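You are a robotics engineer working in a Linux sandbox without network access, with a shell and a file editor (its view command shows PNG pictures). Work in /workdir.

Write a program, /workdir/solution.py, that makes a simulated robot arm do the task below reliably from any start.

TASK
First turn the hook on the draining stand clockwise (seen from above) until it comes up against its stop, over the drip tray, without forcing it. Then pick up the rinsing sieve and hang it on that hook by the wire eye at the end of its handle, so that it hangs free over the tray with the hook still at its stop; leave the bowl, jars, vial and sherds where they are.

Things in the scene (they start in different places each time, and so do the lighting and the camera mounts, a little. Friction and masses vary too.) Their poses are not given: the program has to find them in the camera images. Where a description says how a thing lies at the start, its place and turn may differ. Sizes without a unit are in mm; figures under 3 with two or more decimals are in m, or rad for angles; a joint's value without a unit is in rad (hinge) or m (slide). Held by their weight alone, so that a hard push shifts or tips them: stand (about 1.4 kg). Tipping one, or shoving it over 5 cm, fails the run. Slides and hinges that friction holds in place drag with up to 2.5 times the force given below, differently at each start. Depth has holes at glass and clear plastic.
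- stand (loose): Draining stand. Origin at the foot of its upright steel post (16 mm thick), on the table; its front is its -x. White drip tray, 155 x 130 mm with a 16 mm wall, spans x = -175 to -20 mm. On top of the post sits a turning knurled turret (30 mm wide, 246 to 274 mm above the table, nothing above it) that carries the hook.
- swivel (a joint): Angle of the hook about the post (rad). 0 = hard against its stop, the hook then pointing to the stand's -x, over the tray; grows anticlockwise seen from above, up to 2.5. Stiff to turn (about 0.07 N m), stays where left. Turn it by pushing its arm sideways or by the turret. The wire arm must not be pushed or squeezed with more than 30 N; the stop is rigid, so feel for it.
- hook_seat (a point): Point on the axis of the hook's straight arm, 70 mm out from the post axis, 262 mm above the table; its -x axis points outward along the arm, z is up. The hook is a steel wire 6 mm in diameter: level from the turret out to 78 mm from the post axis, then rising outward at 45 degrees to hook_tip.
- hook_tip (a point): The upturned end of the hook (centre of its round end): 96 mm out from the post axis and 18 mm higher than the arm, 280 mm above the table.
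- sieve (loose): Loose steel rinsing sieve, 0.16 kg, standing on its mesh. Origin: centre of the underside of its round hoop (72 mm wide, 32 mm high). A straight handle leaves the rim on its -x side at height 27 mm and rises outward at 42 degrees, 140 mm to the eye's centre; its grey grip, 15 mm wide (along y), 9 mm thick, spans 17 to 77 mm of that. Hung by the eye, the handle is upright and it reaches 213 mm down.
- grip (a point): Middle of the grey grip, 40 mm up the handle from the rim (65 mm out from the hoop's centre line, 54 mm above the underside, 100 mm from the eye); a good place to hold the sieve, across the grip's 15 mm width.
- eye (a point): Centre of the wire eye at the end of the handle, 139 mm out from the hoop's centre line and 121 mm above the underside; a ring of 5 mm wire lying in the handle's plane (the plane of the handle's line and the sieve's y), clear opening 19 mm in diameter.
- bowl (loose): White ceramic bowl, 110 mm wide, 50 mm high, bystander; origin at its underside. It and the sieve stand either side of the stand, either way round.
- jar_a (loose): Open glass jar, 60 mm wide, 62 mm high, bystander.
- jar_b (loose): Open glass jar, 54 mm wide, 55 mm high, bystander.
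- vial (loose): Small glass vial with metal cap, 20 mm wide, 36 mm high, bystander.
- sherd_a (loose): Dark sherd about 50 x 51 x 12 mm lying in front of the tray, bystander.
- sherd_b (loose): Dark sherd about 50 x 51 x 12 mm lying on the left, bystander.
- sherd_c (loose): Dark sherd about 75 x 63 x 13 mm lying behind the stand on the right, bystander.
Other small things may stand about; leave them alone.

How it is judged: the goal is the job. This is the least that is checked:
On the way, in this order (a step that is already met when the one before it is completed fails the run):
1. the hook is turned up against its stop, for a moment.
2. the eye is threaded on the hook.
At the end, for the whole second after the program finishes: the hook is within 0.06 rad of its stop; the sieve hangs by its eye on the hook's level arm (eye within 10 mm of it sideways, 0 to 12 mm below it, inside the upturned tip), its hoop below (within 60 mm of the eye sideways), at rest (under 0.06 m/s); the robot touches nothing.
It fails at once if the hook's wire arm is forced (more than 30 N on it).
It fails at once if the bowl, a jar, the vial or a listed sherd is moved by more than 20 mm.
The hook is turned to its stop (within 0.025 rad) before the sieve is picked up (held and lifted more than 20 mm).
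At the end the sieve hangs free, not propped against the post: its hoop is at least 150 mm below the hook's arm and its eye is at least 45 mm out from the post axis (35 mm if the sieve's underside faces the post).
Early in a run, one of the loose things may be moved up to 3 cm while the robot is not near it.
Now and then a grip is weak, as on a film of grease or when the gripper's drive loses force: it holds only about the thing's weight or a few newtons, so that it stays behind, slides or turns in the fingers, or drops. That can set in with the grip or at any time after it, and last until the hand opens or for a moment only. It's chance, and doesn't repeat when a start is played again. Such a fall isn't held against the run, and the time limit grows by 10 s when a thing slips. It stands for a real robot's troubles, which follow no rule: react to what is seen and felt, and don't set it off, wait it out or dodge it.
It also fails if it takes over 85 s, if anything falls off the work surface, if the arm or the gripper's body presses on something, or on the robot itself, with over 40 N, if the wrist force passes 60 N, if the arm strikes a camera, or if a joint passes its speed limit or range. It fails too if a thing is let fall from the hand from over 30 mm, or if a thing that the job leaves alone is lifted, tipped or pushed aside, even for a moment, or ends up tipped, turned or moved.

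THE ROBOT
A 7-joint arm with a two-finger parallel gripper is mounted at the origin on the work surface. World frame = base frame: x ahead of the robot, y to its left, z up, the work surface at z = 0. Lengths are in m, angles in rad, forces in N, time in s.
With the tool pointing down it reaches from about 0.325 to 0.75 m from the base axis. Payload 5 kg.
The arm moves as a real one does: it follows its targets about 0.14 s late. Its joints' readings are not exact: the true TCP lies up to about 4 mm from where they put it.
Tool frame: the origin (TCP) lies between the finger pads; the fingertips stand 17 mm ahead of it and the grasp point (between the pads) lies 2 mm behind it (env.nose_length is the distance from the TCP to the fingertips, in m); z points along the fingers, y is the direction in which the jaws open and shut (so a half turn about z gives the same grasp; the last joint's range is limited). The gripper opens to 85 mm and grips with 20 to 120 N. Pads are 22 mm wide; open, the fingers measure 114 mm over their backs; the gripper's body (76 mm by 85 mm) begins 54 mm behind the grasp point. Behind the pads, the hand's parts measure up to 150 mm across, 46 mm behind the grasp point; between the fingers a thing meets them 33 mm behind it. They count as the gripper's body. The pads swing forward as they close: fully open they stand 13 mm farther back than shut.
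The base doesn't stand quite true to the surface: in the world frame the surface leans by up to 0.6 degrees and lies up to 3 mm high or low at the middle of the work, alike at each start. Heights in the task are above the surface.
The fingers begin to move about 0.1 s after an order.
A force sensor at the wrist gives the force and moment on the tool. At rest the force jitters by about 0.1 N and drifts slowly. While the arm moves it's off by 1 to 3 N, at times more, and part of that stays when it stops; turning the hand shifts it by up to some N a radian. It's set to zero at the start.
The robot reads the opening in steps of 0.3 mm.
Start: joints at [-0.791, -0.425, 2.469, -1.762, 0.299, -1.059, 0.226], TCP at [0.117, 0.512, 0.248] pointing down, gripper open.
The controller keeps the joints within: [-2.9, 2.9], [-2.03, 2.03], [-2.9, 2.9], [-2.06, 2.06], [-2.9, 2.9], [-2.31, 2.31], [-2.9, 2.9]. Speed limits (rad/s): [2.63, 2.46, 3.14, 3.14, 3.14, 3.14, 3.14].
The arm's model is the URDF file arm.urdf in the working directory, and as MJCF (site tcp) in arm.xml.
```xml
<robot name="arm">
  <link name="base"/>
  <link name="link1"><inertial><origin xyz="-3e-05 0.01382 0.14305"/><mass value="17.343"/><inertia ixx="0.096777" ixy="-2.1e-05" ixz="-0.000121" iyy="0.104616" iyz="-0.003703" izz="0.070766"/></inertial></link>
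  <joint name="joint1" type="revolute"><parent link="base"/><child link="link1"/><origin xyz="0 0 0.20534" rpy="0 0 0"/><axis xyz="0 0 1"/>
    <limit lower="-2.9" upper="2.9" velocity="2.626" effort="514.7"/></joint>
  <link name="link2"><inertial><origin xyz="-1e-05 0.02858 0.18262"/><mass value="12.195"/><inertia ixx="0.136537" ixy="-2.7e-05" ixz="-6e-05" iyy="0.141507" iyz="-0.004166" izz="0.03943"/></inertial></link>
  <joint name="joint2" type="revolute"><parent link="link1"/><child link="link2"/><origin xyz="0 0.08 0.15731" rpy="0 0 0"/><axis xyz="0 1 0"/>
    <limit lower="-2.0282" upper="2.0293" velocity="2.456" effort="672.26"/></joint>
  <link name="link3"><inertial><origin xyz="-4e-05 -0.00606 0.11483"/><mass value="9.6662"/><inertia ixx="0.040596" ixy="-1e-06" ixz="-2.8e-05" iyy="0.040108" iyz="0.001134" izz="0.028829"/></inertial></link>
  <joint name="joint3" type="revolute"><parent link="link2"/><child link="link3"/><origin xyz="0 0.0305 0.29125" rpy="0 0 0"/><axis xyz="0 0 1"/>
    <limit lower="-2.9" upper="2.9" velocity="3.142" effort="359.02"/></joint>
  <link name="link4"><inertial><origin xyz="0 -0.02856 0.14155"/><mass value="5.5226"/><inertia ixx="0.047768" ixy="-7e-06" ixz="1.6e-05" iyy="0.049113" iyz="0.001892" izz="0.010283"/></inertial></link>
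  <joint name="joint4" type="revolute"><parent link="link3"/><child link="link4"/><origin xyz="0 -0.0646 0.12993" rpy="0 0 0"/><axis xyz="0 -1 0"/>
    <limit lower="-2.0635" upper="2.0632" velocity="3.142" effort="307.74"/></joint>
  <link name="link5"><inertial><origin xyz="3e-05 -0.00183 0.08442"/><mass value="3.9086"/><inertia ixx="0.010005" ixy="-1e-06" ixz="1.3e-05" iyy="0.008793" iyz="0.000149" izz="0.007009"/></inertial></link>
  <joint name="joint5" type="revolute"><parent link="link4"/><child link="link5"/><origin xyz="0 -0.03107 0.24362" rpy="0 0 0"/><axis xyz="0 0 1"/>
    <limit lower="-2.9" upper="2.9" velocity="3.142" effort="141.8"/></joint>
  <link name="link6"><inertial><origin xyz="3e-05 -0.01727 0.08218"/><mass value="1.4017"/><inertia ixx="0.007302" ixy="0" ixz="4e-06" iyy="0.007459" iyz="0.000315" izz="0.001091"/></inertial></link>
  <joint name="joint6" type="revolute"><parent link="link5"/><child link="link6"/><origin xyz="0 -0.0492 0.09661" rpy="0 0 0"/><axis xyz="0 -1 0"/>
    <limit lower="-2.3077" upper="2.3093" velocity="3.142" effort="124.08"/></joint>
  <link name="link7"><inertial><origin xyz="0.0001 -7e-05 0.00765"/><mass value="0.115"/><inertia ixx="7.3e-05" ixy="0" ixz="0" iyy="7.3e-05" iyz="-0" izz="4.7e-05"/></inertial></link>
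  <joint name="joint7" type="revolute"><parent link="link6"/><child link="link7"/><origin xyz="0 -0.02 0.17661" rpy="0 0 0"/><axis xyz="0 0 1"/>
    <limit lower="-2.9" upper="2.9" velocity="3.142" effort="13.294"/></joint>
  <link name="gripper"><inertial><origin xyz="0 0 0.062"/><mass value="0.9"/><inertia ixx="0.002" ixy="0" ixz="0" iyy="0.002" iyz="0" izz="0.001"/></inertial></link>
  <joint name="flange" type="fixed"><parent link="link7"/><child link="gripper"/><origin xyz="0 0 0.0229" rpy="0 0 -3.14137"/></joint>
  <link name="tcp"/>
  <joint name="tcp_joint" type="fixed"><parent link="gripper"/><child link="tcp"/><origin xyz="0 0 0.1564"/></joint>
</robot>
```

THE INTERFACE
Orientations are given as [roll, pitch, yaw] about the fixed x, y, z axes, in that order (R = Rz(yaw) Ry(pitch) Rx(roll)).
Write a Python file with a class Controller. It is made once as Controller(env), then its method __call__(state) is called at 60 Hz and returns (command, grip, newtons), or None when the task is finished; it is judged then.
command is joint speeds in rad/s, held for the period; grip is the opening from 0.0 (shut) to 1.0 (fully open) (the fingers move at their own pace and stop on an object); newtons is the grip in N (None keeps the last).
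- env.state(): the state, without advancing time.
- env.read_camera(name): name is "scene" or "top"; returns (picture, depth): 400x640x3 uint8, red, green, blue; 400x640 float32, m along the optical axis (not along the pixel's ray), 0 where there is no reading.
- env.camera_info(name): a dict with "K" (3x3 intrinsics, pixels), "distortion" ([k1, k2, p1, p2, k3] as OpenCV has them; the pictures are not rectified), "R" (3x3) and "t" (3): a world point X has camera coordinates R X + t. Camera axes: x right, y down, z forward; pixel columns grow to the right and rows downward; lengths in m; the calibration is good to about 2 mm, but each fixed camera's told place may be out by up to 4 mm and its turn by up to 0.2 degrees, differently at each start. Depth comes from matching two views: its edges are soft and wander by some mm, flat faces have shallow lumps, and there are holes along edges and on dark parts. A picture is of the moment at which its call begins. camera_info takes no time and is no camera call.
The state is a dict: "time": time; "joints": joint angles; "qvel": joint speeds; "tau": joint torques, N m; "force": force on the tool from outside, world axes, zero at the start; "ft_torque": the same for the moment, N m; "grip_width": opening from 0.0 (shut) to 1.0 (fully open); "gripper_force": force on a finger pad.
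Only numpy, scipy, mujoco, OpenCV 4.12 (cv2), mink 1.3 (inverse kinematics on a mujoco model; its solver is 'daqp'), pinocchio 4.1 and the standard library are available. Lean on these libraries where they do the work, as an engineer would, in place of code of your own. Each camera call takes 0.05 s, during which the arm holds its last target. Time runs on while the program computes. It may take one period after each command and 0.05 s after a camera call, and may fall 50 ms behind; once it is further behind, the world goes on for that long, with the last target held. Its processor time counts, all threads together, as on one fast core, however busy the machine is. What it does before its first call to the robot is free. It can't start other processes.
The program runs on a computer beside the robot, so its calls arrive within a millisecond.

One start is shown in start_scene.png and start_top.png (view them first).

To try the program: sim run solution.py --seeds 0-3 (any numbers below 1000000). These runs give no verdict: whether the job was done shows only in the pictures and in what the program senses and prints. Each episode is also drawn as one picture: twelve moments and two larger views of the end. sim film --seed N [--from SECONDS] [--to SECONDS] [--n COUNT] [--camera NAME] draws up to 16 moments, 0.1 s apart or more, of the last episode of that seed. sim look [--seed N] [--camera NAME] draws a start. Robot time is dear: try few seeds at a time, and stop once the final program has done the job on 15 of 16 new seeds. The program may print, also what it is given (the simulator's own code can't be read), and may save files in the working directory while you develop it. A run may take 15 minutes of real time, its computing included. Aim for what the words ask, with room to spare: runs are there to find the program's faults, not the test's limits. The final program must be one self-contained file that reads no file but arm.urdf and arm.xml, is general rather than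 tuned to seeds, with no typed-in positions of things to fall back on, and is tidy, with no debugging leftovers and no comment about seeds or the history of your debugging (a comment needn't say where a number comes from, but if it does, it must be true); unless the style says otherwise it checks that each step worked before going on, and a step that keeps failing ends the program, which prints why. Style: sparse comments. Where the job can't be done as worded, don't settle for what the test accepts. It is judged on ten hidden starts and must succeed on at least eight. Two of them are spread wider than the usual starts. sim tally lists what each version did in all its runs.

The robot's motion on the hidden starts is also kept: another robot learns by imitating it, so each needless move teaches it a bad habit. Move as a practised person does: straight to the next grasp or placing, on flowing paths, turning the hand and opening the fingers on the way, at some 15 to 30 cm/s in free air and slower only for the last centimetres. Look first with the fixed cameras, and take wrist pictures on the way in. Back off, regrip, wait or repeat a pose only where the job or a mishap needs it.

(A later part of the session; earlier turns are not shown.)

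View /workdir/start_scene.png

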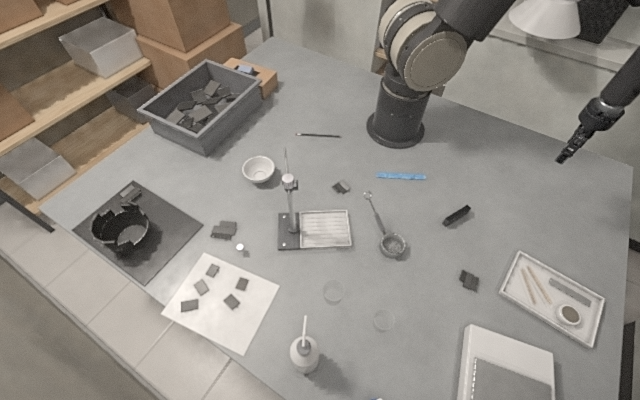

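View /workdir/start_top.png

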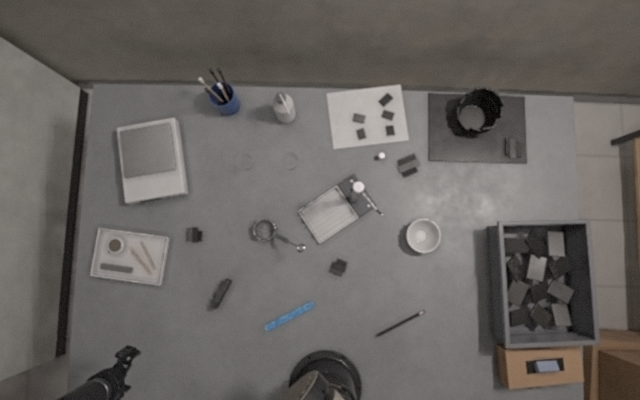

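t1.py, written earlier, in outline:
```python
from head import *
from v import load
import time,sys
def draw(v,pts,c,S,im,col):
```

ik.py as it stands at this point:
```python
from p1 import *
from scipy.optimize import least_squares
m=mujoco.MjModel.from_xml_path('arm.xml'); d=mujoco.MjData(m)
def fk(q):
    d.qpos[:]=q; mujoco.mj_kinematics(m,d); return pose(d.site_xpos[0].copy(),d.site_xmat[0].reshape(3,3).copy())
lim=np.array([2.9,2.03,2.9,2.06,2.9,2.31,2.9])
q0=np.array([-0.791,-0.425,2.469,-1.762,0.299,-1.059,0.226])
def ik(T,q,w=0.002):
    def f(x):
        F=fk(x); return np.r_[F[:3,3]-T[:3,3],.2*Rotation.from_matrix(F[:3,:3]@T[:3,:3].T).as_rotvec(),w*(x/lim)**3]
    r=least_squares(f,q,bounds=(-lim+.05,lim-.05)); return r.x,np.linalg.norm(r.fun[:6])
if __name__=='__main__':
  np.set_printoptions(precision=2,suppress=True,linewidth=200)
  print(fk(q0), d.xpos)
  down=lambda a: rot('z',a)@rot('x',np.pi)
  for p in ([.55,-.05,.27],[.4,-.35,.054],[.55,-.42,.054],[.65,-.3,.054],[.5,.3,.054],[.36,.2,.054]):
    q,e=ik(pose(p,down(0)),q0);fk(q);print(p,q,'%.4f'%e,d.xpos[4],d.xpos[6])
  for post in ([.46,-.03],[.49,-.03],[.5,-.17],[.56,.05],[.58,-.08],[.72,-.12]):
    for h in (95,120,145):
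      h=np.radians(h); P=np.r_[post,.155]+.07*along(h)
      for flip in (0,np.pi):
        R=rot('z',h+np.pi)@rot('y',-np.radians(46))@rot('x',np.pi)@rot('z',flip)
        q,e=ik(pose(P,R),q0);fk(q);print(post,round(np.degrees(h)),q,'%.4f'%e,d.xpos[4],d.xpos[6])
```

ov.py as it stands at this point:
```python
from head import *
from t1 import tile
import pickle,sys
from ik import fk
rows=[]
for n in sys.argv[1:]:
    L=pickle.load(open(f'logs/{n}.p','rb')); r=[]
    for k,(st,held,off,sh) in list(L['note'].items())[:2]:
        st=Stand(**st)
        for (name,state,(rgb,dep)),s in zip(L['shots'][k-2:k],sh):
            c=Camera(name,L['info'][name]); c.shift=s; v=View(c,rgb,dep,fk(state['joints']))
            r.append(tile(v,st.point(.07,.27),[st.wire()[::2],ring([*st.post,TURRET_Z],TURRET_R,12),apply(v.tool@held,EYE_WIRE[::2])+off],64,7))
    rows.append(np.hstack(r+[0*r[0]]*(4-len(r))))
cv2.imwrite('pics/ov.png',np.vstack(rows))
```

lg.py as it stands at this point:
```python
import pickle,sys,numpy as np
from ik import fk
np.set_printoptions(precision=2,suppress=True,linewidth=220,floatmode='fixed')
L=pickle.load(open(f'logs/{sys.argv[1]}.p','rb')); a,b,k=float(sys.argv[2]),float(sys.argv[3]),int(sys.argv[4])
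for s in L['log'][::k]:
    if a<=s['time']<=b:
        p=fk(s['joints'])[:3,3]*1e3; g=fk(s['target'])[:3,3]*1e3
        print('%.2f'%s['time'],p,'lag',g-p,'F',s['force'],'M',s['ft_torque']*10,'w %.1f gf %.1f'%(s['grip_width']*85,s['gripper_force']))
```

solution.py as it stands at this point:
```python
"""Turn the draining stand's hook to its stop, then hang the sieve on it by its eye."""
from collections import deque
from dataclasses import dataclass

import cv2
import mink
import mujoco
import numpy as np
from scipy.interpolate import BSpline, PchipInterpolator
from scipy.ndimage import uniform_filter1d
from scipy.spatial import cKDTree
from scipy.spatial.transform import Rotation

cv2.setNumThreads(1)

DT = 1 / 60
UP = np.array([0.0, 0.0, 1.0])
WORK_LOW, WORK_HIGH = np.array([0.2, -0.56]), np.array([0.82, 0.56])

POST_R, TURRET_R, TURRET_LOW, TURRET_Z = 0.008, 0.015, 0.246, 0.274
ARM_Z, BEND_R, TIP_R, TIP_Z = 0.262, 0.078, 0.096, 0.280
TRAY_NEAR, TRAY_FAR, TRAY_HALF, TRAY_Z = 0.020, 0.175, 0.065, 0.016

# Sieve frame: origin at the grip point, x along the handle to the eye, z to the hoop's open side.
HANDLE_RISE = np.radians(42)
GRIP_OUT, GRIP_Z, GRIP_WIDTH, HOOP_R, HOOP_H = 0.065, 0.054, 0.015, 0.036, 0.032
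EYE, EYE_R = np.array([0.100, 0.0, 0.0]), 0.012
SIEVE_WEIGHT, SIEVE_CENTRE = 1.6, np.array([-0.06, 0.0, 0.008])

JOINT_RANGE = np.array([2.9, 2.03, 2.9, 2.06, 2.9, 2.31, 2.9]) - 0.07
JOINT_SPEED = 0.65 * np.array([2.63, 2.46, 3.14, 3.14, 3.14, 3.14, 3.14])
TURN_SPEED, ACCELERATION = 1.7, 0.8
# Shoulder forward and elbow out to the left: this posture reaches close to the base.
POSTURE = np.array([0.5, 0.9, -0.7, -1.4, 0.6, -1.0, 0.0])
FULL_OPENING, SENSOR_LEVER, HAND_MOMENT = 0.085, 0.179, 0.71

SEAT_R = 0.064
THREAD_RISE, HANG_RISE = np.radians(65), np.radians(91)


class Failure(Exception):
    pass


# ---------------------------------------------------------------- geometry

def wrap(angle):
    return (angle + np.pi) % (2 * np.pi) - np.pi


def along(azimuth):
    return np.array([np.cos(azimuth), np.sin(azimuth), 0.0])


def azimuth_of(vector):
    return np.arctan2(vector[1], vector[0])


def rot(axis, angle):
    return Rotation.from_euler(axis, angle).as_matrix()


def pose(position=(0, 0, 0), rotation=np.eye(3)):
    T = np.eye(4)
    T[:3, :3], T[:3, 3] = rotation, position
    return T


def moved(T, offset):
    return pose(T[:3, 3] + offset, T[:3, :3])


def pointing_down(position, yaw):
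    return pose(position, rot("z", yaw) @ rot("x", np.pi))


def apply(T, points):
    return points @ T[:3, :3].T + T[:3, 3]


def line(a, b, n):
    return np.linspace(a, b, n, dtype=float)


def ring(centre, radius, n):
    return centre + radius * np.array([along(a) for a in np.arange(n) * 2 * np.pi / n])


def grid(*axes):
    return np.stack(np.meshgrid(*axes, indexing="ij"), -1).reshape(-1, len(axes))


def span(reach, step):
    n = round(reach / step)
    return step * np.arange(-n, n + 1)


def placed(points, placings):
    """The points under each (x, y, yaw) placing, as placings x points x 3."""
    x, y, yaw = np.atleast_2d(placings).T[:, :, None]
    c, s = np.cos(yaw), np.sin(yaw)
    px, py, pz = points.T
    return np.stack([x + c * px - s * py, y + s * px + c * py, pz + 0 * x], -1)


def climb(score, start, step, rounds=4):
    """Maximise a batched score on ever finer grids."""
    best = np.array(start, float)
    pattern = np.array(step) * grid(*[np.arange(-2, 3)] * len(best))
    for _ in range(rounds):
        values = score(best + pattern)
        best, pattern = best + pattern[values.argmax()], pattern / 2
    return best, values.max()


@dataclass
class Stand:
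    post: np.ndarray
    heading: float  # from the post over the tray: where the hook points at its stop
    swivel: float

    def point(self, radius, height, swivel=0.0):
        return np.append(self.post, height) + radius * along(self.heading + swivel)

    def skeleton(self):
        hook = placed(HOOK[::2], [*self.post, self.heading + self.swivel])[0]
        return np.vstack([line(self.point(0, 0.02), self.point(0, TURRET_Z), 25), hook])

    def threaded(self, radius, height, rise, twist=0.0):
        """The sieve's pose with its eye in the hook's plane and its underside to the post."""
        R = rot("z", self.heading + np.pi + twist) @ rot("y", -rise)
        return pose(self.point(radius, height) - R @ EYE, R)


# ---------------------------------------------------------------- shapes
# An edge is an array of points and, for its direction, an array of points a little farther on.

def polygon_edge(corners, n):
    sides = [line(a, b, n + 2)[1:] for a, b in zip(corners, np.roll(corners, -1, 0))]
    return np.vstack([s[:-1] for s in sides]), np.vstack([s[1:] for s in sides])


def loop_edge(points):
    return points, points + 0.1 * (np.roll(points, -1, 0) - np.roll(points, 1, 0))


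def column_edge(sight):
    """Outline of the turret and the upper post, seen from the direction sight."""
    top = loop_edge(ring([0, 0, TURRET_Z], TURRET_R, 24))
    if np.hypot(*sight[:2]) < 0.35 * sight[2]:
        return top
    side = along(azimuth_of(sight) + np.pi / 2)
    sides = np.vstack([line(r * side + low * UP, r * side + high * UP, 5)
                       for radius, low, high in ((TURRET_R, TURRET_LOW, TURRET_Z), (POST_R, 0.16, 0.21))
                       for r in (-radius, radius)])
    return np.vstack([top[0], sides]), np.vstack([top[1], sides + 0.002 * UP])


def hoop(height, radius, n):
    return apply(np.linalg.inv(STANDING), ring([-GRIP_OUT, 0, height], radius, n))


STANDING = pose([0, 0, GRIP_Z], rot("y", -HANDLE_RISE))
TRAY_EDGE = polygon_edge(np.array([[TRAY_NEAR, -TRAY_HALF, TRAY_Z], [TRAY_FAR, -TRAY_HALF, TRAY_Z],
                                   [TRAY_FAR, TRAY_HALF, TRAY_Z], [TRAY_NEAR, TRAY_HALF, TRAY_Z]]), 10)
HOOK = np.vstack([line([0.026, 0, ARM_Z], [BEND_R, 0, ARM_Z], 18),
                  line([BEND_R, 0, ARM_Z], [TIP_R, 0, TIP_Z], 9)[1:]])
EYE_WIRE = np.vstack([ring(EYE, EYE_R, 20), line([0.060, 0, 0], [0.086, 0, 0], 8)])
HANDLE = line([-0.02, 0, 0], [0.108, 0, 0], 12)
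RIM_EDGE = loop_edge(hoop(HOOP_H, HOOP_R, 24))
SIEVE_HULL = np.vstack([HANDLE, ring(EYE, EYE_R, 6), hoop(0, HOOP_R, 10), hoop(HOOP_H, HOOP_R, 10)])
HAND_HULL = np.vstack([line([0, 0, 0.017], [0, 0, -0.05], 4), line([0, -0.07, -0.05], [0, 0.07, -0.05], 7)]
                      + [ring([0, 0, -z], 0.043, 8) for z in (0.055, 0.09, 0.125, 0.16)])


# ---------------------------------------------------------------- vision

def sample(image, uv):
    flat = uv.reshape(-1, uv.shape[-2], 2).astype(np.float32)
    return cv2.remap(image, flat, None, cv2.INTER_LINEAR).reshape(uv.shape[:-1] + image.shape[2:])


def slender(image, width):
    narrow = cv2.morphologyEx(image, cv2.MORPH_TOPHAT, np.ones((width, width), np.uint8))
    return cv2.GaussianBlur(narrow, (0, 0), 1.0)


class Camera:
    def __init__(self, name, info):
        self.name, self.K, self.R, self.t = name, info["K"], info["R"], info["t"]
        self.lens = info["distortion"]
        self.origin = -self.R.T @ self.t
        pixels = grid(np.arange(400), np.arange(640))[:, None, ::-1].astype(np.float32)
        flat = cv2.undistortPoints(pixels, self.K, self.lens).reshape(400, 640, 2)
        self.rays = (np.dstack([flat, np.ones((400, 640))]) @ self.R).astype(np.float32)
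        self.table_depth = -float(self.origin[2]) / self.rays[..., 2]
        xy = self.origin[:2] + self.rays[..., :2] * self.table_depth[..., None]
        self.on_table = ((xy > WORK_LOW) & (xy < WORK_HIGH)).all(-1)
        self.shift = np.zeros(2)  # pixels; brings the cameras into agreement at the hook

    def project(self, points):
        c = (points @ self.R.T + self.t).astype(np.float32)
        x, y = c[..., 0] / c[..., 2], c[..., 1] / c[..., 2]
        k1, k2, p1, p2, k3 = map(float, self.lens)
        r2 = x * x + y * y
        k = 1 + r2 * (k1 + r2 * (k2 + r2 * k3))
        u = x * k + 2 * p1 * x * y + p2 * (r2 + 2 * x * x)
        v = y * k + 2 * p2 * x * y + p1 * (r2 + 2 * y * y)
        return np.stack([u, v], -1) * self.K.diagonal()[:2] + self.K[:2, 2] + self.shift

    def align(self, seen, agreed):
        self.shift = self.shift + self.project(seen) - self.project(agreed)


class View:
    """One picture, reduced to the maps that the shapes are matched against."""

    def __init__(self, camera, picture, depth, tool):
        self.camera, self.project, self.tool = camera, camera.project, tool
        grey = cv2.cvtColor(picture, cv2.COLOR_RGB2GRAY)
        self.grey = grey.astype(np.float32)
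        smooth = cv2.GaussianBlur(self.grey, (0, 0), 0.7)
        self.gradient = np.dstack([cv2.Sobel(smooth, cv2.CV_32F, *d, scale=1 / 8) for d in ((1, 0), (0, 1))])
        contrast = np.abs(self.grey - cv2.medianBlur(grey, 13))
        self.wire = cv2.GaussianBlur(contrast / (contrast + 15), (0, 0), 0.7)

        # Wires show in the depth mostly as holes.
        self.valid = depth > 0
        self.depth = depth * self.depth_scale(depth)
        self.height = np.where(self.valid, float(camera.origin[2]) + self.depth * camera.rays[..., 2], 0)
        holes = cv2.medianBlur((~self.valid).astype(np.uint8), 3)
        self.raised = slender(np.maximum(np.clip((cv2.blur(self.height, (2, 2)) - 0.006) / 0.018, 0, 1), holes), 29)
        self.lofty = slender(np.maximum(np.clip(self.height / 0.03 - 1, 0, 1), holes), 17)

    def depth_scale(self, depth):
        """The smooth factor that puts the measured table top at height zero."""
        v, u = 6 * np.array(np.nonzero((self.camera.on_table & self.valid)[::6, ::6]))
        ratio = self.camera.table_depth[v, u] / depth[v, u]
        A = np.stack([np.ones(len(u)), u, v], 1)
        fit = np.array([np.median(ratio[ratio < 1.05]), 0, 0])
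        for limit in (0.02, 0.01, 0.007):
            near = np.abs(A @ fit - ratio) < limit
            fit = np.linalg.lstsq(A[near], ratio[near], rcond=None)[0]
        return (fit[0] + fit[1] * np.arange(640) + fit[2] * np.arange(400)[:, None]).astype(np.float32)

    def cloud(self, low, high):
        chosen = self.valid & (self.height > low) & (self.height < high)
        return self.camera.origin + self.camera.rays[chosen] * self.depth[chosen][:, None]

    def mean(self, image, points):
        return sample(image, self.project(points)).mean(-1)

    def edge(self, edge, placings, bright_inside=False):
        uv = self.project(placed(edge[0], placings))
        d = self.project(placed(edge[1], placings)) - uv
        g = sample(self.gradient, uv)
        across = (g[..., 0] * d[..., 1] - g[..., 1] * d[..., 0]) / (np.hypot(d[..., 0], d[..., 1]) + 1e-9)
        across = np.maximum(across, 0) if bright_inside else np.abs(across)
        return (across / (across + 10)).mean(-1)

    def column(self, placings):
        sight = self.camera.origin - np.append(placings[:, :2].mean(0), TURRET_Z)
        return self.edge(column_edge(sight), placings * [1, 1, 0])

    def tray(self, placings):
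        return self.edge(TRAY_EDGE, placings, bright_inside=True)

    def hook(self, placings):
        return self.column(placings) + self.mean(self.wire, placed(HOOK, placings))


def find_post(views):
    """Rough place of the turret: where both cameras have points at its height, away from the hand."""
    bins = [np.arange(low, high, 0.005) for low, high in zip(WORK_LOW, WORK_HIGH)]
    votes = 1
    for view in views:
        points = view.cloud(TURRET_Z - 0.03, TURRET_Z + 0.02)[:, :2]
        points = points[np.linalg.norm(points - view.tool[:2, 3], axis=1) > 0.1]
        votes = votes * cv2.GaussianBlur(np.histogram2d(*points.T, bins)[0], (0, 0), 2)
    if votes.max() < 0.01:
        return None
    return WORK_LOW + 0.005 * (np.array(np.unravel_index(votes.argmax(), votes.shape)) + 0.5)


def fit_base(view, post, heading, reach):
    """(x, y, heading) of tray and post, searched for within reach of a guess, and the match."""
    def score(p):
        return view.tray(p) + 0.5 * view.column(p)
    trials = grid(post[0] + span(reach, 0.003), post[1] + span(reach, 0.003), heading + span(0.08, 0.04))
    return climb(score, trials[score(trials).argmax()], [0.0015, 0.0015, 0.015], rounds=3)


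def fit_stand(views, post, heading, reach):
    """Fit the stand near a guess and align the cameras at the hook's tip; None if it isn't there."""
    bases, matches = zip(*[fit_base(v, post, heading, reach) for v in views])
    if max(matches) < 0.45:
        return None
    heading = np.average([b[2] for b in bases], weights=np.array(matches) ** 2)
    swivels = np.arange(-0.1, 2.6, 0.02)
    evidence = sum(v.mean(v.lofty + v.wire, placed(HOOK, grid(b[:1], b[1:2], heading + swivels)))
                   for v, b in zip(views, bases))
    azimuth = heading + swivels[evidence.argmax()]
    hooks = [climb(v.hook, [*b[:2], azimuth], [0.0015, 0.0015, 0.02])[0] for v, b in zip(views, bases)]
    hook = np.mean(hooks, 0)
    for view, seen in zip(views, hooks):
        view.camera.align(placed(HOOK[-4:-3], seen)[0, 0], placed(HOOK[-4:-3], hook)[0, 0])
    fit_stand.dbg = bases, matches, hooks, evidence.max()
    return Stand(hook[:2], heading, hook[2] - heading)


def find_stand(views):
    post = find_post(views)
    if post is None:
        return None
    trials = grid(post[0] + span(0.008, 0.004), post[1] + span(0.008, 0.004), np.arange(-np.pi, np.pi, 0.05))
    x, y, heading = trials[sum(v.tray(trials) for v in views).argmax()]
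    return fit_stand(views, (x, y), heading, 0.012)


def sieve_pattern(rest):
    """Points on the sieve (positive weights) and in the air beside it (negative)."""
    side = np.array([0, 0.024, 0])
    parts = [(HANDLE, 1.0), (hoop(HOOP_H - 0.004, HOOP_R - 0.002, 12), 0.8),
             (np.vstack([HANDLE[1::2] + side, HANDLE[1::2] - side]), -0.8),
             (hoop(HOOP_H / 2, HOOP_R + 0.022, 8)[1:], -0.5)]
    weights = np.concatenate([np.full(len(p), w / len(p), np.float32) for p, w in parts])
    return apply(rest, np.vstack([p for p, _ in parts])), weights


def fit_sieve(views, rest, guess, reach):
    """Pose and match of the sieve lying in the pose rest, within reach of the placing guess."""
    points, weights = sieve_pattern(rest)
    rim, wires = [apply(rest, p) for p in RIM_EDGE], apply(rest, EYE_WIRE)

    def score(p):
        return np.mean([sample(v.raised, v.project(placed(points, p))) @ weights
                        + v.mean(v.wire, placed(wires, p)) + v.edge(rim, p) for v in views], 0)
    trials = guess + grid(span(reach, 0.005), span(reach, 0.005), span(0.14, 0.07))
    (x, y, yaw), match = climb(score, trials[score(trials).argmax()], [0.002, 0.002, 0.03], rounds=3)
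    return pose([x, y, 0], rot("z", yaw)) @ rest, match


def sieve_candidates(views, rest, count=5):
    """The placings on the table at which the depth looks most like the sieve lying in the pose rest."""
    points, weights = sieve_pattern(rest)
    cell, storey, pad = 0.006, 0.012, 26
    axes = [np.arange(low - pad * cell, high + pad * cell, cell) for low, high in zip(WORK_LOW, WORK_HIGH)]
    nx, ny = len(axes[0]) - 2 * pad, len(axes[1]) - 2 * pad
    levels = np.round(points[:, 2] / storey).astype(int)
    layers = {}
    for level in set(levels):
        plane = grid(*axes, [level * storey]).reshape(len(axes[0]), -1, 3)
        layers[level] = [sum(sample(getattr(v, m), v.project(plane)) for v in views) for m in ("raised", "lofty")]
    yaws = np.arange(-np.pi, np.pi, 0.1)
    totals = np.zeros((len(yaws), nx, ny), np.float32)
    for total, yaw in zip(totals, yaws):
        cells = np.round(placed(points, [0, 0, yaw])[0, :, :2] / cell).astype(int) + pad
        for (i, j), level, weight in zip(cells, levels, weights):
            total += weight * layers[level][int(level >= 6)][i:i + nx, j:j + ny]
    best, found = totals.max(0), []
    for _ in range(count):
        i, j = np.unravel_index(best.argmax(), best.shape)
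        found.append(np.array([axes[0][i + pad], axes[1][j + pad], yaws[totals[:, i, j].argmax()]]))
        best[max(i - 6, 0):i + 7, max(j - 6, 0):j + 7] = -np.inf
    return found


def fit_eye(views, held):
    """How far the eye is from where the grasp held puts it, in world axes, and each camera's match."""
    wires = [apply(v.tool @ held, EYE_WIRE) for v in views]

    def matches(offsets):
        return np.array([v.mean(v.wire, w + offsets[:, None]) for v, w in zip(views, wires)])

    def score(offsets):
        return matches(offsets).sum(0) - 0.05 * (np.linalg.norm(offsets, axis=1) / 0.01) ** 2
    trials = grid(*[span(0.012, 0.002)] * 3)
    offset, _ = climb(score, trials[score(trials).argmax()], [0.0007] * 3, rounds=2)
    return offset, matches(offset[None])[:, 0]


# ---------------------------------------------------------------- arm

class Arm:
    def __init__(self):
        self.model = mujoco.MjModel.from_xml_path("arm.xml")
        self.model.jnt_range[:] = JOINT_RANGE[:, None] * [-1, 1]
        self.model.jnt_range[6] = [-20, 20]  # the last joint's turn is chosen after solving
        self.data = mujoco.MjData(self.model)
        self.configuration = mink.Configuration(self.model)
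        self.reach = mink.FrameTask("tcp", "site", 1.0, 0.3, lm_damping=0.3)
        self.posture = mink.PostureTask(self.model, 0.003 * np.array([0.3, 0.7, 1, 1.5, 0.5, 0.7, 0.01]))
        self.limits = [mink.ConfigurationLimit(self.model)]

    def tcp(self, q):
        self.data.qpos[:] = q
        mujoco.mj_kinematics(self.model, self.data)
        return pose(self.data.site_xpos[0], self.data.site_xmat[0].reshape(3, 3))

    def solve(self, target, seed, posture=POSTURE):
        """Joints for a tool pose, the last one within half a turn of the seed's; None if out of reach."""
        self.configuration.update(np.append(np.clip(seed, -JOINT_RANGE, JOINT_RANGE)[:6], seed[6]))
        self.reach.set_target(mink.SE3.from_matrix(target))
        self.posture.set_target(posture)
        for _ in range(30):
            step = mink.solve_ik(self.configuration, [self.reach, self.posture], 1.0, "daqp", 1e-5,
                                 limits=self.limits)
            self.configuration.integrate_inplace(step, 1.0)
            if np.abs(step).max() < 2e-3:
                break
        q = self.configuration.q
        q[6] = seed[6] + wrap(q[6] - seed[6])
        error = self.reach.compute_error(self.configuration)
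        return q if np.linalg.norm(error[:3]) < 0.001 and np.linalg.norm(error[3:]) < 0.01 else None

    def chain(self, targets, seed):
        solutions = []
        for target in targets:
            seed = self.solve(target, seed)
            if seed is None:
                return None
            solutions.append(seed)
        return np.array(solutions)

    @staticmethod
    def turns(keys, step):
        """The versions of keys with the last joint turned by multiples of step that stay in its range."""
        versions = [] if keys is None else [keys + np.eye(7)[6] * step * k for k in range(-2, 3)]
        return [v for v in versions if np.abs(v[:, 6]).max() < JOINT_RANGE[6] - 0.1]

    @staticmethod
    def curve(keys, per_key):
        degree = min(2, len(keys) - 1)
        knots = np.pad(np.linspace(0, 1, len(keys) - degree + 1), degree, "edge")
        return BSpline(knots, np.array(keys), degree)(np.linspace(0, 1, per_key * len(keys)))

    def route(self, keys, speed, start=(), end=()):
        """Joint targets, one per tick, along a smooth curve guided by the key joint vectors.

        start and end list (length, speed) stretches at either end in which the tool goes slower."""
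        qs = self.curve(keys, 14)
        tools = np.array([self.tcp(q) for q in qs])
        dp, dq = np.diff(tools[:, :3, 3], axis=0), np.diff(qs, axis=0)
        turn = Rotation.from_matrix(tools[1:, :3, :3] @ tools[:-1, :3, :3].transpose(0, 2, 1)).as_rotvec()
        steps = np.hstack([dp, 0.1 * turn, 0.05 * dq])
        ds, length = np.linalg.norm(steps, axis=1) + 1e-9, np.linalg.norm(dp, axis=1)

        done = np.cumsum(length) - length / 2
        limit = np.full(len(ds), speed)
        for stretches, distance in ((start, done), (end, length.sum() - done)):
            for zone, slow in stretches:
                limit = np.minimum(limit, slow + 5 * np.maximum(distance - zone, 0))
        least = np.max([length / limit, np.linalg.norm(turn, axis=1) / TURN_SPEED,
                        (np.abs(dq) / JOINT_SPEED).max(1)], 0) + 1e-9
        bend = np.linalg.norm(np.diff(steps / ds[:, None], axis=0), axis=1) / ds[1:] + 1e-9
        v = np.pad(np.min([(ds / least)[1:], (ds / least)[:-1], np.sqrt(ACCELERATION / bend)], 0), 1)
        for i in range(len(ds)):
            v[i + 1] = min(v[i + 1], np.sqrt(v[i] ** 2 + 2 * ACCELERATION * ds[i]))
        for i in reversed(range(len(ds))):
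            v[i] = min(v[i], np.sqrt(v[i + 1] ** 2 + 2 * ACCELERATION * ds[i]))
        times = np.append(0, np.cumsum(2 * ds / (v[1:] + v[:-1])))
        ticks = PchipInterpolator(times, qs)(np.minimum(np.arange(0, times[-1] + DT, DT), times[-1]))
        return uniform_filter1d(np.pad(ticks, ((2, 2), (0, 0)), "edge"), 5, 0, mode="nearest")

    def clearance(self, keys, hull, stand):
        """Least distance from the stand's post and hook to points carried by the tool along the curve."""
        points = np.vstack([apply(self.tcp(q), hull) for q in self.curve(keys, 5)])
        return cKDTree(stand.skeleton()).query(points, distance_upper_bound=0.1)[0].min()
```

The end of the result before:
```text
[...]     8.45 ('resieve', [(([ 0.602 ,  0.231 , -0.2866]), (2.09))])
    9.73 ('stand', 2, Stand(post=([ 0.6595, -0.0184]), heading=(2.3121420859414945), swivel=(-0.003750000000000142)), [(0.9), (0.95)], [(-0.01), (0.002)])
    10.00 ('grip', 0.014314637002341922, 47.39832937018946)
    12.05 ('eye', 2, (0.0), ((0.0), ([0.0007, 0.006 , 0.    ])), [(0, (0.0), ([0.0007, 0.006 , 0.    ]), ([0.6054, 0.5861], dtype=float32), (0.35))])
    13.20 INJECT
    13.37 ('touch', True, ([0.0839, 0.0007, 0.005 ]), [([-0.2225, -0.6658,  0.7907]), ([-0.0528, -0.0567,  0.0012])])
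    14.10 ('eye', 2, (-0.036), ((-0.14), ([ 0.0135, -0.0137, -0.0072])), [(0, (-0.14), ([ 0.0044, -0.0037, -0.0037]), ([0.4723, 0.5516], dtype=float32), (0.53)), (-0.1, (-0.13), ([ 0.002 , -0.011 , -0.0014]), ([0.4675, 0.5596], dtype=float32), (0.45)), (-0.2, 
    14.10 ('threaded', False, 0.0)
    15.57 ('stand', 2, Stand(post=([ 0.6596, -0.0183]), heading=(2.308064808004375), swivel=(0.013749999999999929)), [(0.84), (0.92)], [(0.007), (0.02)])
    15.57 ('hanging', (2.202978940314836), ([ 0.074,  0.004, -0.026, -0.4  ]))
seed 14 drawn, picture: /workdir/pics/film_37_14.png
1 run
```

```bash
cd /workdir; cat > ov.py <<'E'
from head import *
from t1 import tile
import pickle,sys
from ik import fk
rows=[]
for n in sys.argv[1:]:
    L=pickle.load(open(f'logs/{n}.p','rb'))
    for k,(st,held,off,sh) in list(L['note'].items())[:2]:
        st=Stand(**st); r=[]; print(held)
        for (name,state,(rgb,dep)),s in zip(L['shots'][k-2:k],sh):
            c=Camera(name,L['info'][name]); c.shift=s; v=View(c,rgb,dep,fk(state['joints']))
            r.append(tile(v,st.point(.1,.24),[st.wire()[::2],apply(v.tool@held,np.vstack([EYE_WIRE[::2],RIM_EDGE[0]]))+off],120,5))
        rows.append(np.hstack(r))
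cv2.imwrite('pics/ov.png',np.vstack(rows))
E
python3 ov.py L22033 L77643;  python3 lg.py L22033 17.2 20.3 8 | cut -c1-130
```

View /workdir/pics/ov.png

```text
[[-7.56678711e-01 -1.23292310e-03  6.53785751e-01  1.83920628e-06]
 [-4.81367198e-04  9.99999001e-01  1.32869453e-03 -1.82444981e-04]
 [-6.53786737e-01  6.90683851e-04 -7.56678549e-01 -5.24448952e-04]
 [ 0.00000000e+00  0.00000000e+00  0.00000000e+00  1.00000000e+00]]
[[-7.50103129e-01 -1.23292310e-03  6.61319723e-01  1.83920628e-06]
 [-4.68056406e-04  9.99999001e-01  1.33344169e-03 -1.82444981e-04]
 [-6.61320707e-01  6.90683851e-04 -7.50102957e-01 -5.24448952e-04]
 [ 0.00000000e+00  0.00000000e+00  0.00000000e+00  1.00000000e+00]]
[[ 7.44055379e-01  9.03580806e-04 -6.68117338e-01 -5.50605036e-04]
 [ 6.56471198e-04 -9.99999591e-01 -6.21342223e-04 -1.91610305e-04]
 [-6.68117626e-01  2.37132336e-05 -7.44055668e-01 -3.41151460e-04]
 [ 0.00000000e+00  0.00000000e+00  0.00000000e+00  1.00000000e+00]]
[[ 6.43544364e-01  9.03580806e-04 -7.65408280e-01 -5.50605036e-04]
 [ 5.63344252e-04 -9.99999591e-01 -7.06869043e-04 -1.91610305e-04]
 [-7.65408606e-01  2.37132336e-05 -6.43544610e-01 -3.41151460e-04]
 [ 0.00000000e+00  0.00000000e+00  0.00000000e+00  1.00000000e+00]]
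17.27 [664.50 102.34  54.12] lag [-0.55 -0.35 -1.12] F [ 0.16 -0.15 -0.05] M [ 1.62  0.68 -0.15] w 29.2 gf 0.0
17.41 [664.22 102.01  53.50] lag [-0.27 -0.03 -0.50] F [-1.16 -5.69 12.12] M [-12.27   6.32   0.59] w 14.3 gf 47.1
17.54 [664.22 101.83  53.47] lag [-0.19  0.22  1.74] F [-3.71 -3.46  8.12] M [-6.33 11.00 -0.10] w 14.3 gf 47.1
17.68 [663.49 101.71  54.10] lag [ 0.78  1.45 14.96] F [-1.29 -1.73  1.78] M [-1.43  4.87  0.49] w 14.0 gf 47.2
17.81 [662.03 102.19  63.55] lag [ 1.69  6.88 33.08] F [-0.82 -1.03 -3.05] M [1.55 0.57 0.04] w 14.0 gf 47.6
17.94 [662.66 106.10  90.43] lag [-1.80 17.13 41.30] F [-1.61 -1.37 -3.03] M [ 0.93  0.47 -0.13] w 14.0 gf 47.6
18.07 [661.95 118.85 127.36] lag [-6.64 22.96 37.53] F [ 0.06 -1.95 -0.15] M [ 1.17  0.44 -0.09] w 14.0 gf 47.6
18.21 [657.90 136.86 163.20] lag [-12.03  17.22  27.25] F [ 0.22 -0.91 -2.20] M [1.80 0.63 0.01] w 14.0 gf 47.6
18.34 [650.15 149.56 191.53] lag [-14.46   6.93  13.17] F [ 0.39  2.11 -0.70] M [2.22 0.49 0.13] w 14.0 gf 47.6
18.48 [641.27 153.37 209.15] lag [-10.43  -2.20   4.44] F [ 0.72  0.47 -1.38] M [2.81 0.66 0.25] w 14.0 gf 47.6
18.61 [632.84 153.34 216.02] lag [  1.50 -16.55   1.00] F [-0.22  0.91 -1.86] M [ 4.27  1.86 -0.06] w 14.0 gf 47.7
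18.74 [632.90 145.40 215.84] lag [  6.82 -24.08  -0.85] F [-1.49  1.63 -1.57] M [5.21 2.04 0.02] w 14.0 gf 47.7
18.88 [638.14 126.48 214.20] lag [  4.43 -13.34  -1.28] F [ 0.24  0.03 -2.96] M [4.62 1.88 0.05] w 14.0 gf 47.7
19.01 [642.80 111.96 213.82] lag [ 0.90 -2.12 -1.85] F [-0.31 -0.15 -2.31] M [ 4.35  1.88 -0.14] w 14.0 gf 47.7
19.14 [644.53 107.44 213.69] lag [-0.80  2.30 -1.74] F [-0.36  0.72 -2.09] M [4.76 1.80 0.04] w 14.0 gf 47.7
19.43 [644.04 109.87 212.23] lag [-0.20 -0.30 -0.49] F [-0.19  1.00 -2.15] M [4.86 2.05 0.04] w 14.0 gf 47.7
19.57 [643.84 109.94 211.75] lag [ 0.90 -1.70 -1.61] F [-0.50  0.68 -1.82] M [4.60 1.61 0.04] w 14.0 gf 47.7
19.70 [644.33 109.61 209.45] lag [ 2.19 -3.79 -2.16] F [-0.49  0.58 -2.20] M [4.89 1.82 0.08] w 14.0 gf 47.7
19.83 [646.12 107.32 206.54] lag [ 3.69 -5.39 -3.58] F [-0.91  0.54 -1.33] M [ 4.61  1.71 -0.21] w 14.0 gf 47.7
19.97 [649.48 103.02 202.96] lag [ 5.20 -5.93 -4.72] F [ 0.61  1.76 -1.66] M [ 4.18  1.54 -0.09] w 14.0 gf 47.7
20.10 [654.32  97.24 199.02] lag [ 0.17 -4.60  0.46] F [-3.86  0.10 -2.30] M [ 5.65  3.98 -3.68] w 14.0 gf 49.1
20.23 [657.21  86.90 201.29] lag [-2.71  5.75 -1.81] F [-1.01 -0.37 -4.90] M [ 8.21  3.25 -0.62] w 14.0 gf 49.3
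```

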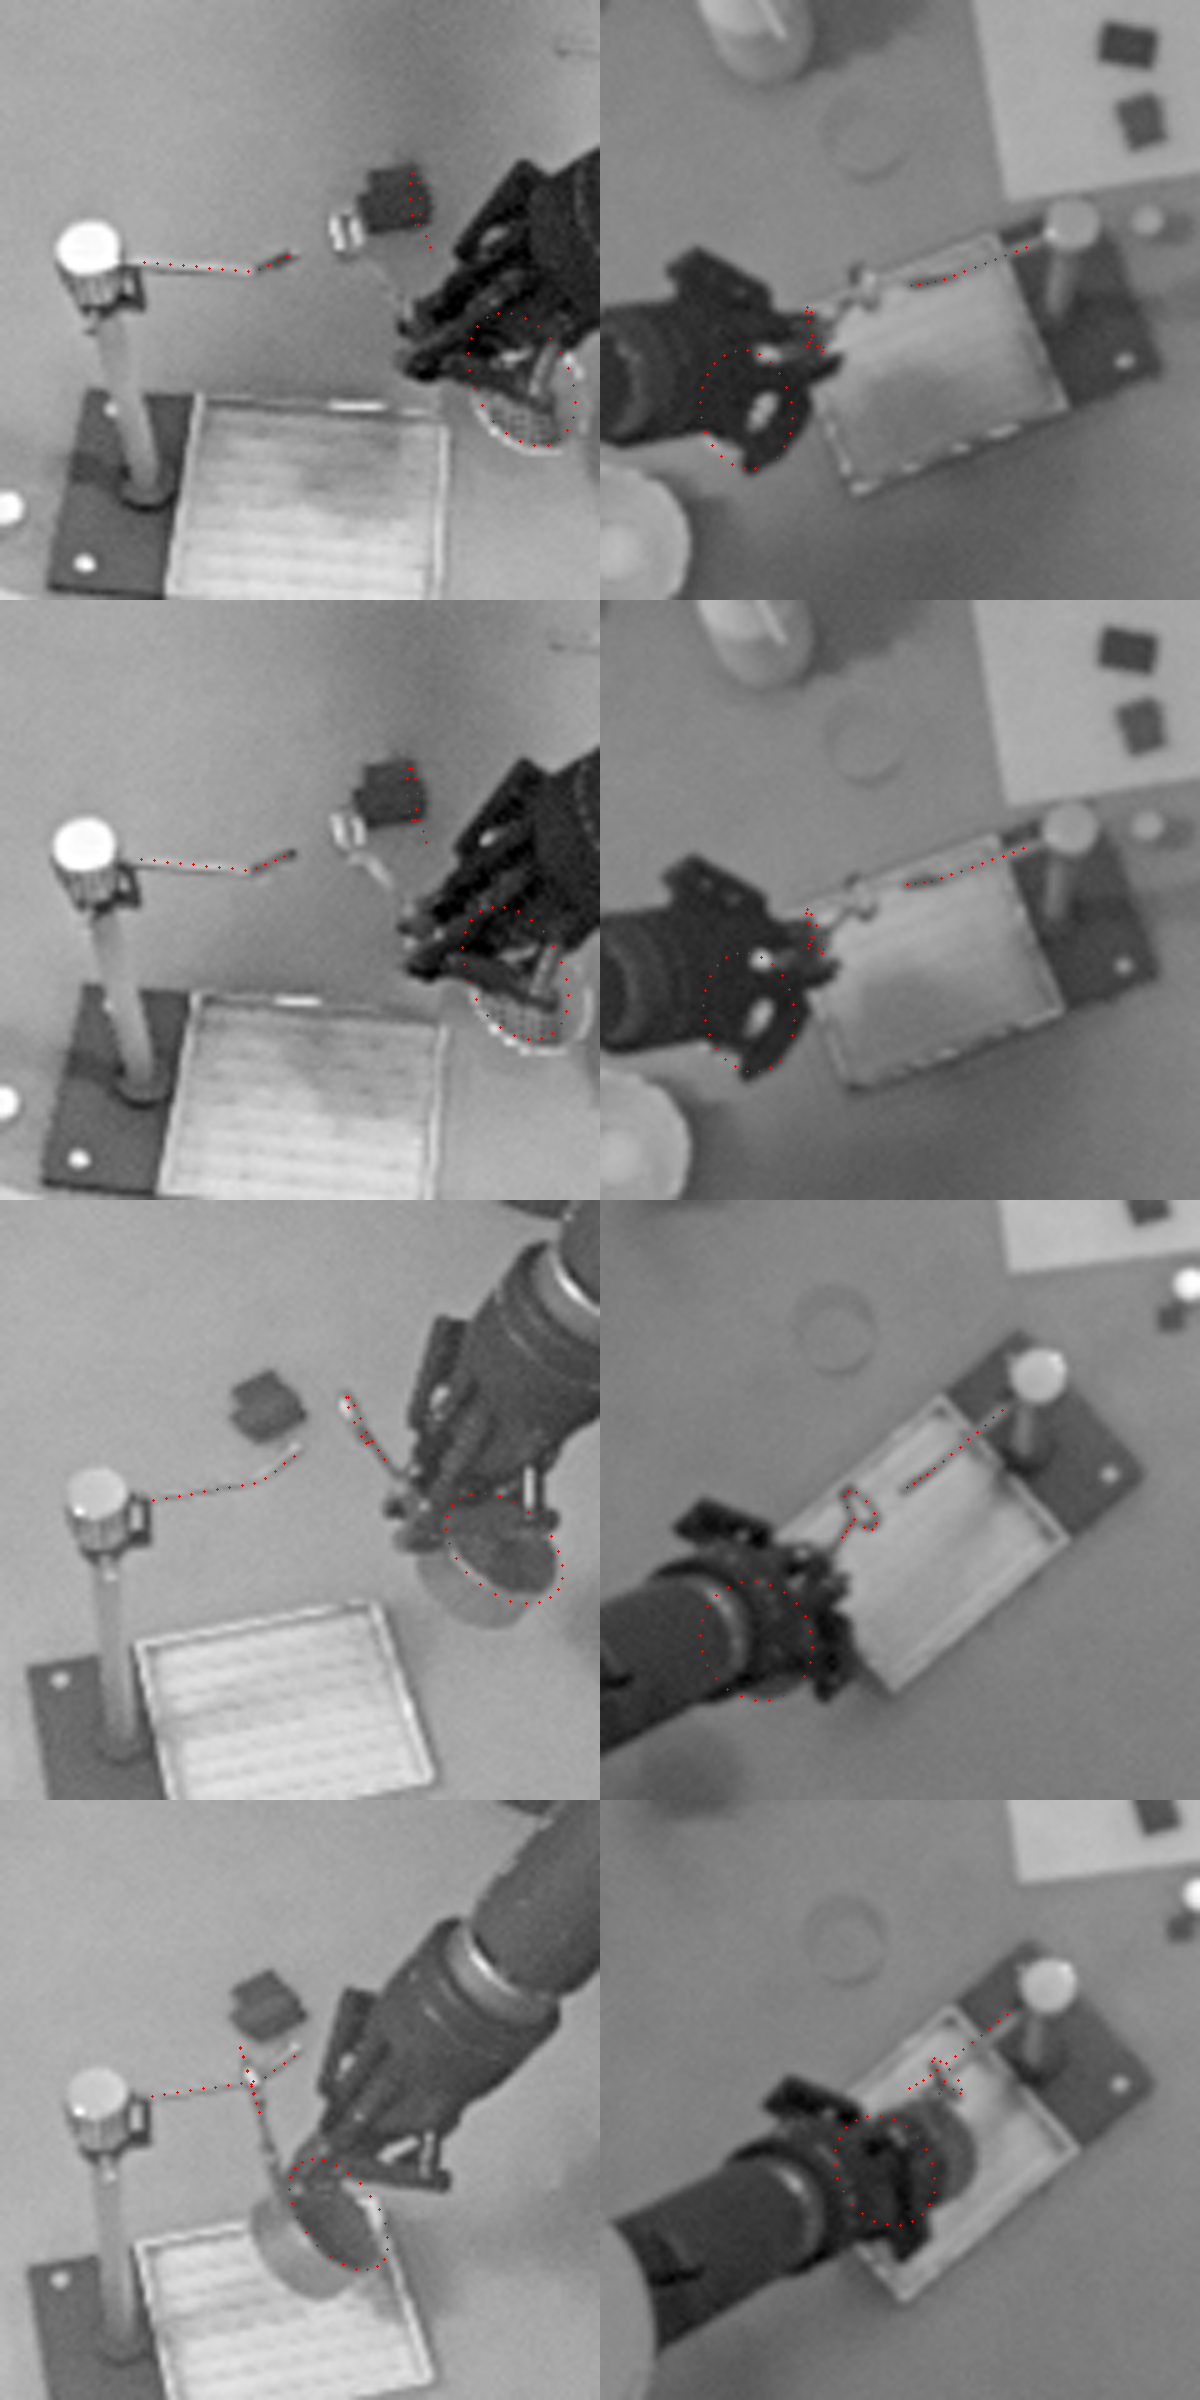

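```bash
cd /workdir; python3 - <<'E'
def R(a,b):
    global s
    assert s.count(a)>=1,a
    s=s.replace(a,b)
s=open('head.py').read()
R('''        self.hidden = cv2.dilate(''','''        self.free_wire = self.wire * cv2.GaussianBlur(cv2.dilate(narrow, np.ones((3, 3), np.uint8)), (0, 0), 1.0)
        self.hidden = cv2.dilate(''')
R("v.mean(v.wire, w + offsets[:, None])","v.mean(v.free_wire, w + offsets[:, None])")
R("view.mean(view.wire, apply(poses, STEM))","view.mean(view.free_wire, apply(poses, STEM))")
R('''    best = (matches + view.mean(view.free_wire, apply(poses, STEM))).argmax()
    return pitches[best], matches[best]''','''    matches += view.mean(view.free_wire, apply(poses, STEM))
    return pitches[matches.argmax()], matches.max()''')
R("and the hoop's match.","and the match.")
R("hoop_match","shape_match"); R("if eye_matches.min() > EYE_MATCH and shape_match > HOOP_MATCH:","if eye_matches.min() > EYE_MATCH:")
R("fits.append((eye_matches.mean() + shape_match,","fits.append((eye_matches.sum() + shape_match,")
R("if turn == 0 and abs(pitch) < 0.04:","if turn == 0 and abs(pitch) < 0.04 and not fit_held.all:")
open('head.py','w').write(s)
E
cat > t7.py <<'E'
from head import *
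import pickle,glob
from ik import fk
np.set_printoptions(precision=3,suppress=True,linewidth=250)
fit_held.all=True
for n in sorted(glob.glob('logs/*.p')):
    L=pickle.load(open(n,'rb'))
    if not L['note']: continue
    k,(st,held,off,sh)=list(L['note'].items())[0]; vs=[]
    if '22033' in n: held=held@pose(rotation=rot('y',.23))
    for (name,state,(rgb,dep)),s in zip(L['shots'][k-2:k],sh):
        c=Camera(name,L['info'][name]); c.shift=s; vs.append(View(c,rgb,dep,fk(state['joints'])))
    fit_held.dbg=[]; f=fit_held(vs,held); print(n,off*1e3,f and ('%.2f'%f[0],f[1]*1e3),' | '.join('%.2f %.2f %.2f %.2f'%(d[0]+d[1],*d[3],d[4]) for d in fit_held.dbg))
    fit_held.dbg=[]; f=fit_held(vs,held@pose([.045,0,0])); print('      slid',f and '%.2f'%f[0],' | '.join('%.2f %.2f %.2f %.2f'%(d[0]+d[1],*d[3],d[4]) for d in fit_held.dbg))
    fit_held.dbg=[]; f=fit_held(vs,held@pose([-.04,0,.01])); print('      slid',f and '%.2f'%f[0],' | '.join('%.2f %.2f %.2f %.2f'%(d[0]+d[1],*d[3],d[4]) for d in fit_held.dbg))
E
python3 t7.py
```

```text
logs/L10106.p [-0.7  -0.35 -0.7 ] ('0.00', array([-0.7 , -0.35, -0.7 ])) 0.00 0.61 0.53 1.11 | -0.01 0.60 0.52 1.07 | -0.06 0.56 0.50 0.97 | -0.28 0.37 0.51 0.75
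      slid None -0.10 0.24 0.41 0.86 | -0.17 0.26 0.40 0.86 | -0.18 0.29 0.38 0.83 | -0.25 0.31 0.39 0.80
      slid -0.43 -0.10 0.40 0.54 0.63 | -0.24 0.43 0.46 0.56 | -0.26 0.44 0.50 0.61 | -0.43 0.47 0.51 0.62
logs/L22033.p [-12.24    7.729   3.804] ('0.00', array([2.652, 4.627, 1.43 ])) 0.01 0.48 0.49 0.64 | 0.00 0.48 0.50 0.65 | -0.10 0.49 0.50 0.60 | -0.17 0.47 0.39 0.62
      slid None -0.08 0.22 0.48 0.74 | -0.09 0.22 0.50 0.78 | -0.12 0.32 0.38 0.79 | -0.30 0.31 0.38 0.78
      slid -0.30 0.06 0.26 0.47 0.75 | -0.12 0.57 0.55 0.82 | -0.30 0.59 0.57 0.81 | -0.31 0.58 0.57 0.80
logs/L29740.p [ 1.506  1.216 -5.526] ('-0.01', array([ 2.28 ,  0.427, -4.749])) -0.01 0.54 0.53 1.14 | -0.02 0.51 0.54 1.12 | -0.06 0.46 0.56 0.92 | -0.30 0.47 0.44 0.87
      slid None -0.11 0.23 0.43 0.83 | -0.20 0.21 0.50 0.80 | -0.22 0.16 0.55 0.74 | -0.32 0.03 0.56 0.49
      slid -0.11 -0.11 0.40 0.51 0.75 | -0.23 0.47 0.44 0.68 | -0.29 0.49 0.44 0.71 | -0.29 0.51 0.43 0.71
logs/L34914.p [5.65 0.7  2.25] ('0.00', array([5.65, 0.7 , 2.25])) 0.00 0.57 0.53 0.98 | -0.02 0.56 0.54 0.98 | -0.06 0.55 0.54 0.87 | -0.28 0.43 0.53 0.93
      slid None -0.08 0.29 0.48 0.93 | -0.17 0.27 0.52 0.91 | -0.19 0.29 0.54 0.87 | -0.24 0.29 0.56 0.83
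      slid -0.36 -0.10 0.52 0.52 0.82 | -0.08 0.60 0.46 0.78 | -0.08 0.60 0.49 0.78 | -0.36 0.58 0.57 0.94
logs/L35115.p [0.  5.3 0. ] ('0.00', array([0. , 5.3, 0. ])) 0.00 0.59 0.63 1.07 | -0.01 0.60 0.61 1.05 | -0.06 0.60 0.60 0.95 | -0.16 0.59 0.59 0.72
      slid -0.17 -0.10 0.28 0.48 0.95 | -0.17 0.31 0.47 1.00 | -0.17 0.38 0.46 0.98 | -0.24 0.39 0.48 0.91
      slid -0.14 -0.14 0.45 0.46 0.84 | -0.24 0.36 0.49 0.72 | -0.27 0.36 0.50 0.76 | -0.44 0.39 0.54 0.77
logs/L54266.p [-2.35  8.7  -2.  ] ('0.00', array([-2.35,  8.7 , -2.  ])) 0.00 0.54 0.60 0.94 | -0.01 0.53 0.61 0.90 | -0.06 0.50 0.62 0.78 | -0.22 0.63 0.47 0.89
      slid None -0.09 0.25 0.27 0.78 | -0.12 0.28 0.31 0.80 | -0.06 0.00 0.60 0.38 | -0.17 0.00 0.60 0.35
      slid -0.33 -0.07 0.51 0.40 0.65 | -0.15 0.54 0.42 0.72 | -0.33 0.57 0.44 0.79 | -0.33 0.59 0.46 0.79
logs/L55450.p [10.   -3.05  0.35] ('0.00', array([ 9.65, -2.7 , -0.25])) 0.00 0.60 0.58 1.13 | -0.01 0.60 0.58 1.10 | -0.21 0.49 0.48 0.92 | -0.40 0.51 0.50 1.04
      slid None -0.02 0.39 0.32 1.15 | -0.24 0.00 0.59 0.42 | -0.23 0.00 0.59 0.38 | -0.44 0.00 0.59 0.46
      slid -0.39 -0.14 0.60 0.44 0.65 | -0.24 0.62 0.42 0.68 | -0.34 0.64 0.41 0.89 | -0.39 0.57 0.44 0.97
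logs/L57126.p [ 0.   -4.7  -2.25] ('-0.01', array([ 0.077, -4.637, -2.051])) 0.00 0.57 0.63 1.04 | -0.01 0.54 0.68 1.03 | -0.06 0.47 0.66 0.84 | -0.43 0.39 0.54 0.88
      slid None -0.11 0.29 0.54 0.84 | -0.15 0.31 0.56 0.84 | -0.22 0.32 0.61 0.79 | -0.41 0.31 0.63 0.78
      slid -0.06 -0.06 0.51 0.60 0.92 | -0.24 0.54 0.55 0.72 | -0.25 0.54 0.55 0.77 | -0.44 0.58 0.53 0.83
logs/L62689.p [ 0.   -0.35 -3.3 ] ('-0.03', array([ 0.751, -2.509, -3.459])) -0.02 0.60 0.57 0.89 | -0.03 0.59 0.59 0.87 | -0.06 0.54 0.60 0.75 | -0.35 0.57 0.54 0.89
      slid -0.10 -0.03 0.42 0.33 0.84 | -0.10 0.43 0.38 0.79 | -0.34 0.08 0.59 0.40 | -0.16 0.12 0.57 0.57
      slid -0.44 -0.14 0.50 0.56 0.59 | -0.20 0.51 0.55 0.61 | -0.34 0.49 0.57 0.69 | -0.44 0.49 0.56 0.81
logs/L66669.p [ 6.    2.35 -0.95] ('0.00', array([ 6.  ,  2.35, -0.95])) 0.00 0.54 0.58 1.07 | -0.01 0.53 0.58 1.07 | -0.06 0.49 0.57 0.93 | -0.33 0.41 0.48 1.02
      slid None -0.14 0.27 0.39 0.88 | -0.24 0.14 0.55 0.81 | -0.31 0.04 0.57 0.67 | -0.44 0.14 0.56 0.80
      slid -0.43 -0.14 0.48 0.51 0.71 | -0.18 0.47 0.48 0.78 | -0.14 0.57 0.54 0.72 | -0.43 0.56 0.56 0.80
logs/L71424.p [ 0.35 -5.3  -0.35] ('0.00', array([ 0.48 , -5.008,  1.16 ])) 0.00 0.71 0.60 1.30 | 0.00 0.69 0.63 1.29 | -0.07 0.64 0.47 1.10 | -0.31 0.55 0.35 0.98
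      slid None -0.14 0.27 0.57 0.95 | -0.20 0.29 0.60 1.03 | -0.20 0.33 0.62 1.01 | -0.32 0.35 0.63 1.00
      slid -0.24 -0.14 0.63 0.52 0.91 | -0.24 0.64 0.54 0.99 | -0.32 0.55 0.48 0.88 | -0.39 0.57 0.50 0.90
logs/L73836.p [ 1.65  1.65 -1.65] ('0.00', array([ 2.  ,  2.  , -1.65])) 0.00 0.65 0.56 1.13 | 0.00 0.65 0.56 1.12 | -0.15 0.64 0.56 0.90 | -0.21 0.52 0.54 0.94
      slid -0.27 -0.08 0.31 0.43 1.00 | -0.12 0.33 0.42 0.99 | -0.20 0.33 0.41 0.98 | -0.27 0.36 0.40 0.98
      slid -0.08 -0.08 0.50 0.62 0.84 | -0.14 0.53 0.48 0.77 | -0.15 0.59 0.47 0.80 | -0.17 0.61 0.48 0.81
logs/L77643.p [0.7 6.  0. ] ('0.00', array([ 0.7 ,  6.  , -0.35])) 0.00 0.60 0.59 0.94 | -0.02 0.59 0.59 0.93 | -0.15 0.56 0.59 0.86 | -0.38 0.52 0.61 0.88
      slid -0.22 -0.03 0.31 0.37 0.87 | -0.09 0.33 0.38 0.80 | -0.06 0.00 0.57 0.43 | -0.22 0.37 0.60 0.85
      slid -0.33 0.06 0.60 0.57 0.63 | -0.24 0.61 0.58 0.68 | -0.32 0.62 0.59 0.81 | -0.33 0.61 0.59 0.86
logs/L89711.p [ 7.65 -7.3   0.95] ('0.00', array([ 7.65, -6.95, -0.1 ])) 0.00 0.54 0.56 0.95 | -0.02 0.55 0.57 0.92 | -0.30 0.43 0.47 0.89 | -0.40 0.52 0.51 0.92
      slid None -0.14 0.28 0.47 0.84 | -0.18 0.28 0.46 0.82 | -0.24 0.03 0.56 0.42 | -0.38 0.00 0.56 0.42
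      slid -0.44 -0.14 0.36 0.52 0.69 | -0.13 0.52 0.40 0.62 | -0.34 0.55 0.46 0.59 | -0.44 0.59 0.52 0.68
logs/L95854.p [ 0.   1.3 -0.6] ('-0.01', array([0.949, 1.057, 1.   ])) -0.01 0.67 0.62 1.23 | -0.01 0.67 0.64 1.22 | -0.06 0.65 0.64 1.02 | -0.44 0.45 0.64 0.90
      slid -0.26 -0.11 0.31 0.59 1.00 | -0.20 0.32 0.61 1.01 | -0.23 0.37 0.62 0.99 | -0.26 0.41 0.62 0.95
      slid 0.00 0.00 0.54 0.58 0.97 | -0.23 0.44 0.56 0.61 | -0.33 0.43 0.61 0.63 | -0.39 0.41 0.62 0.68
```

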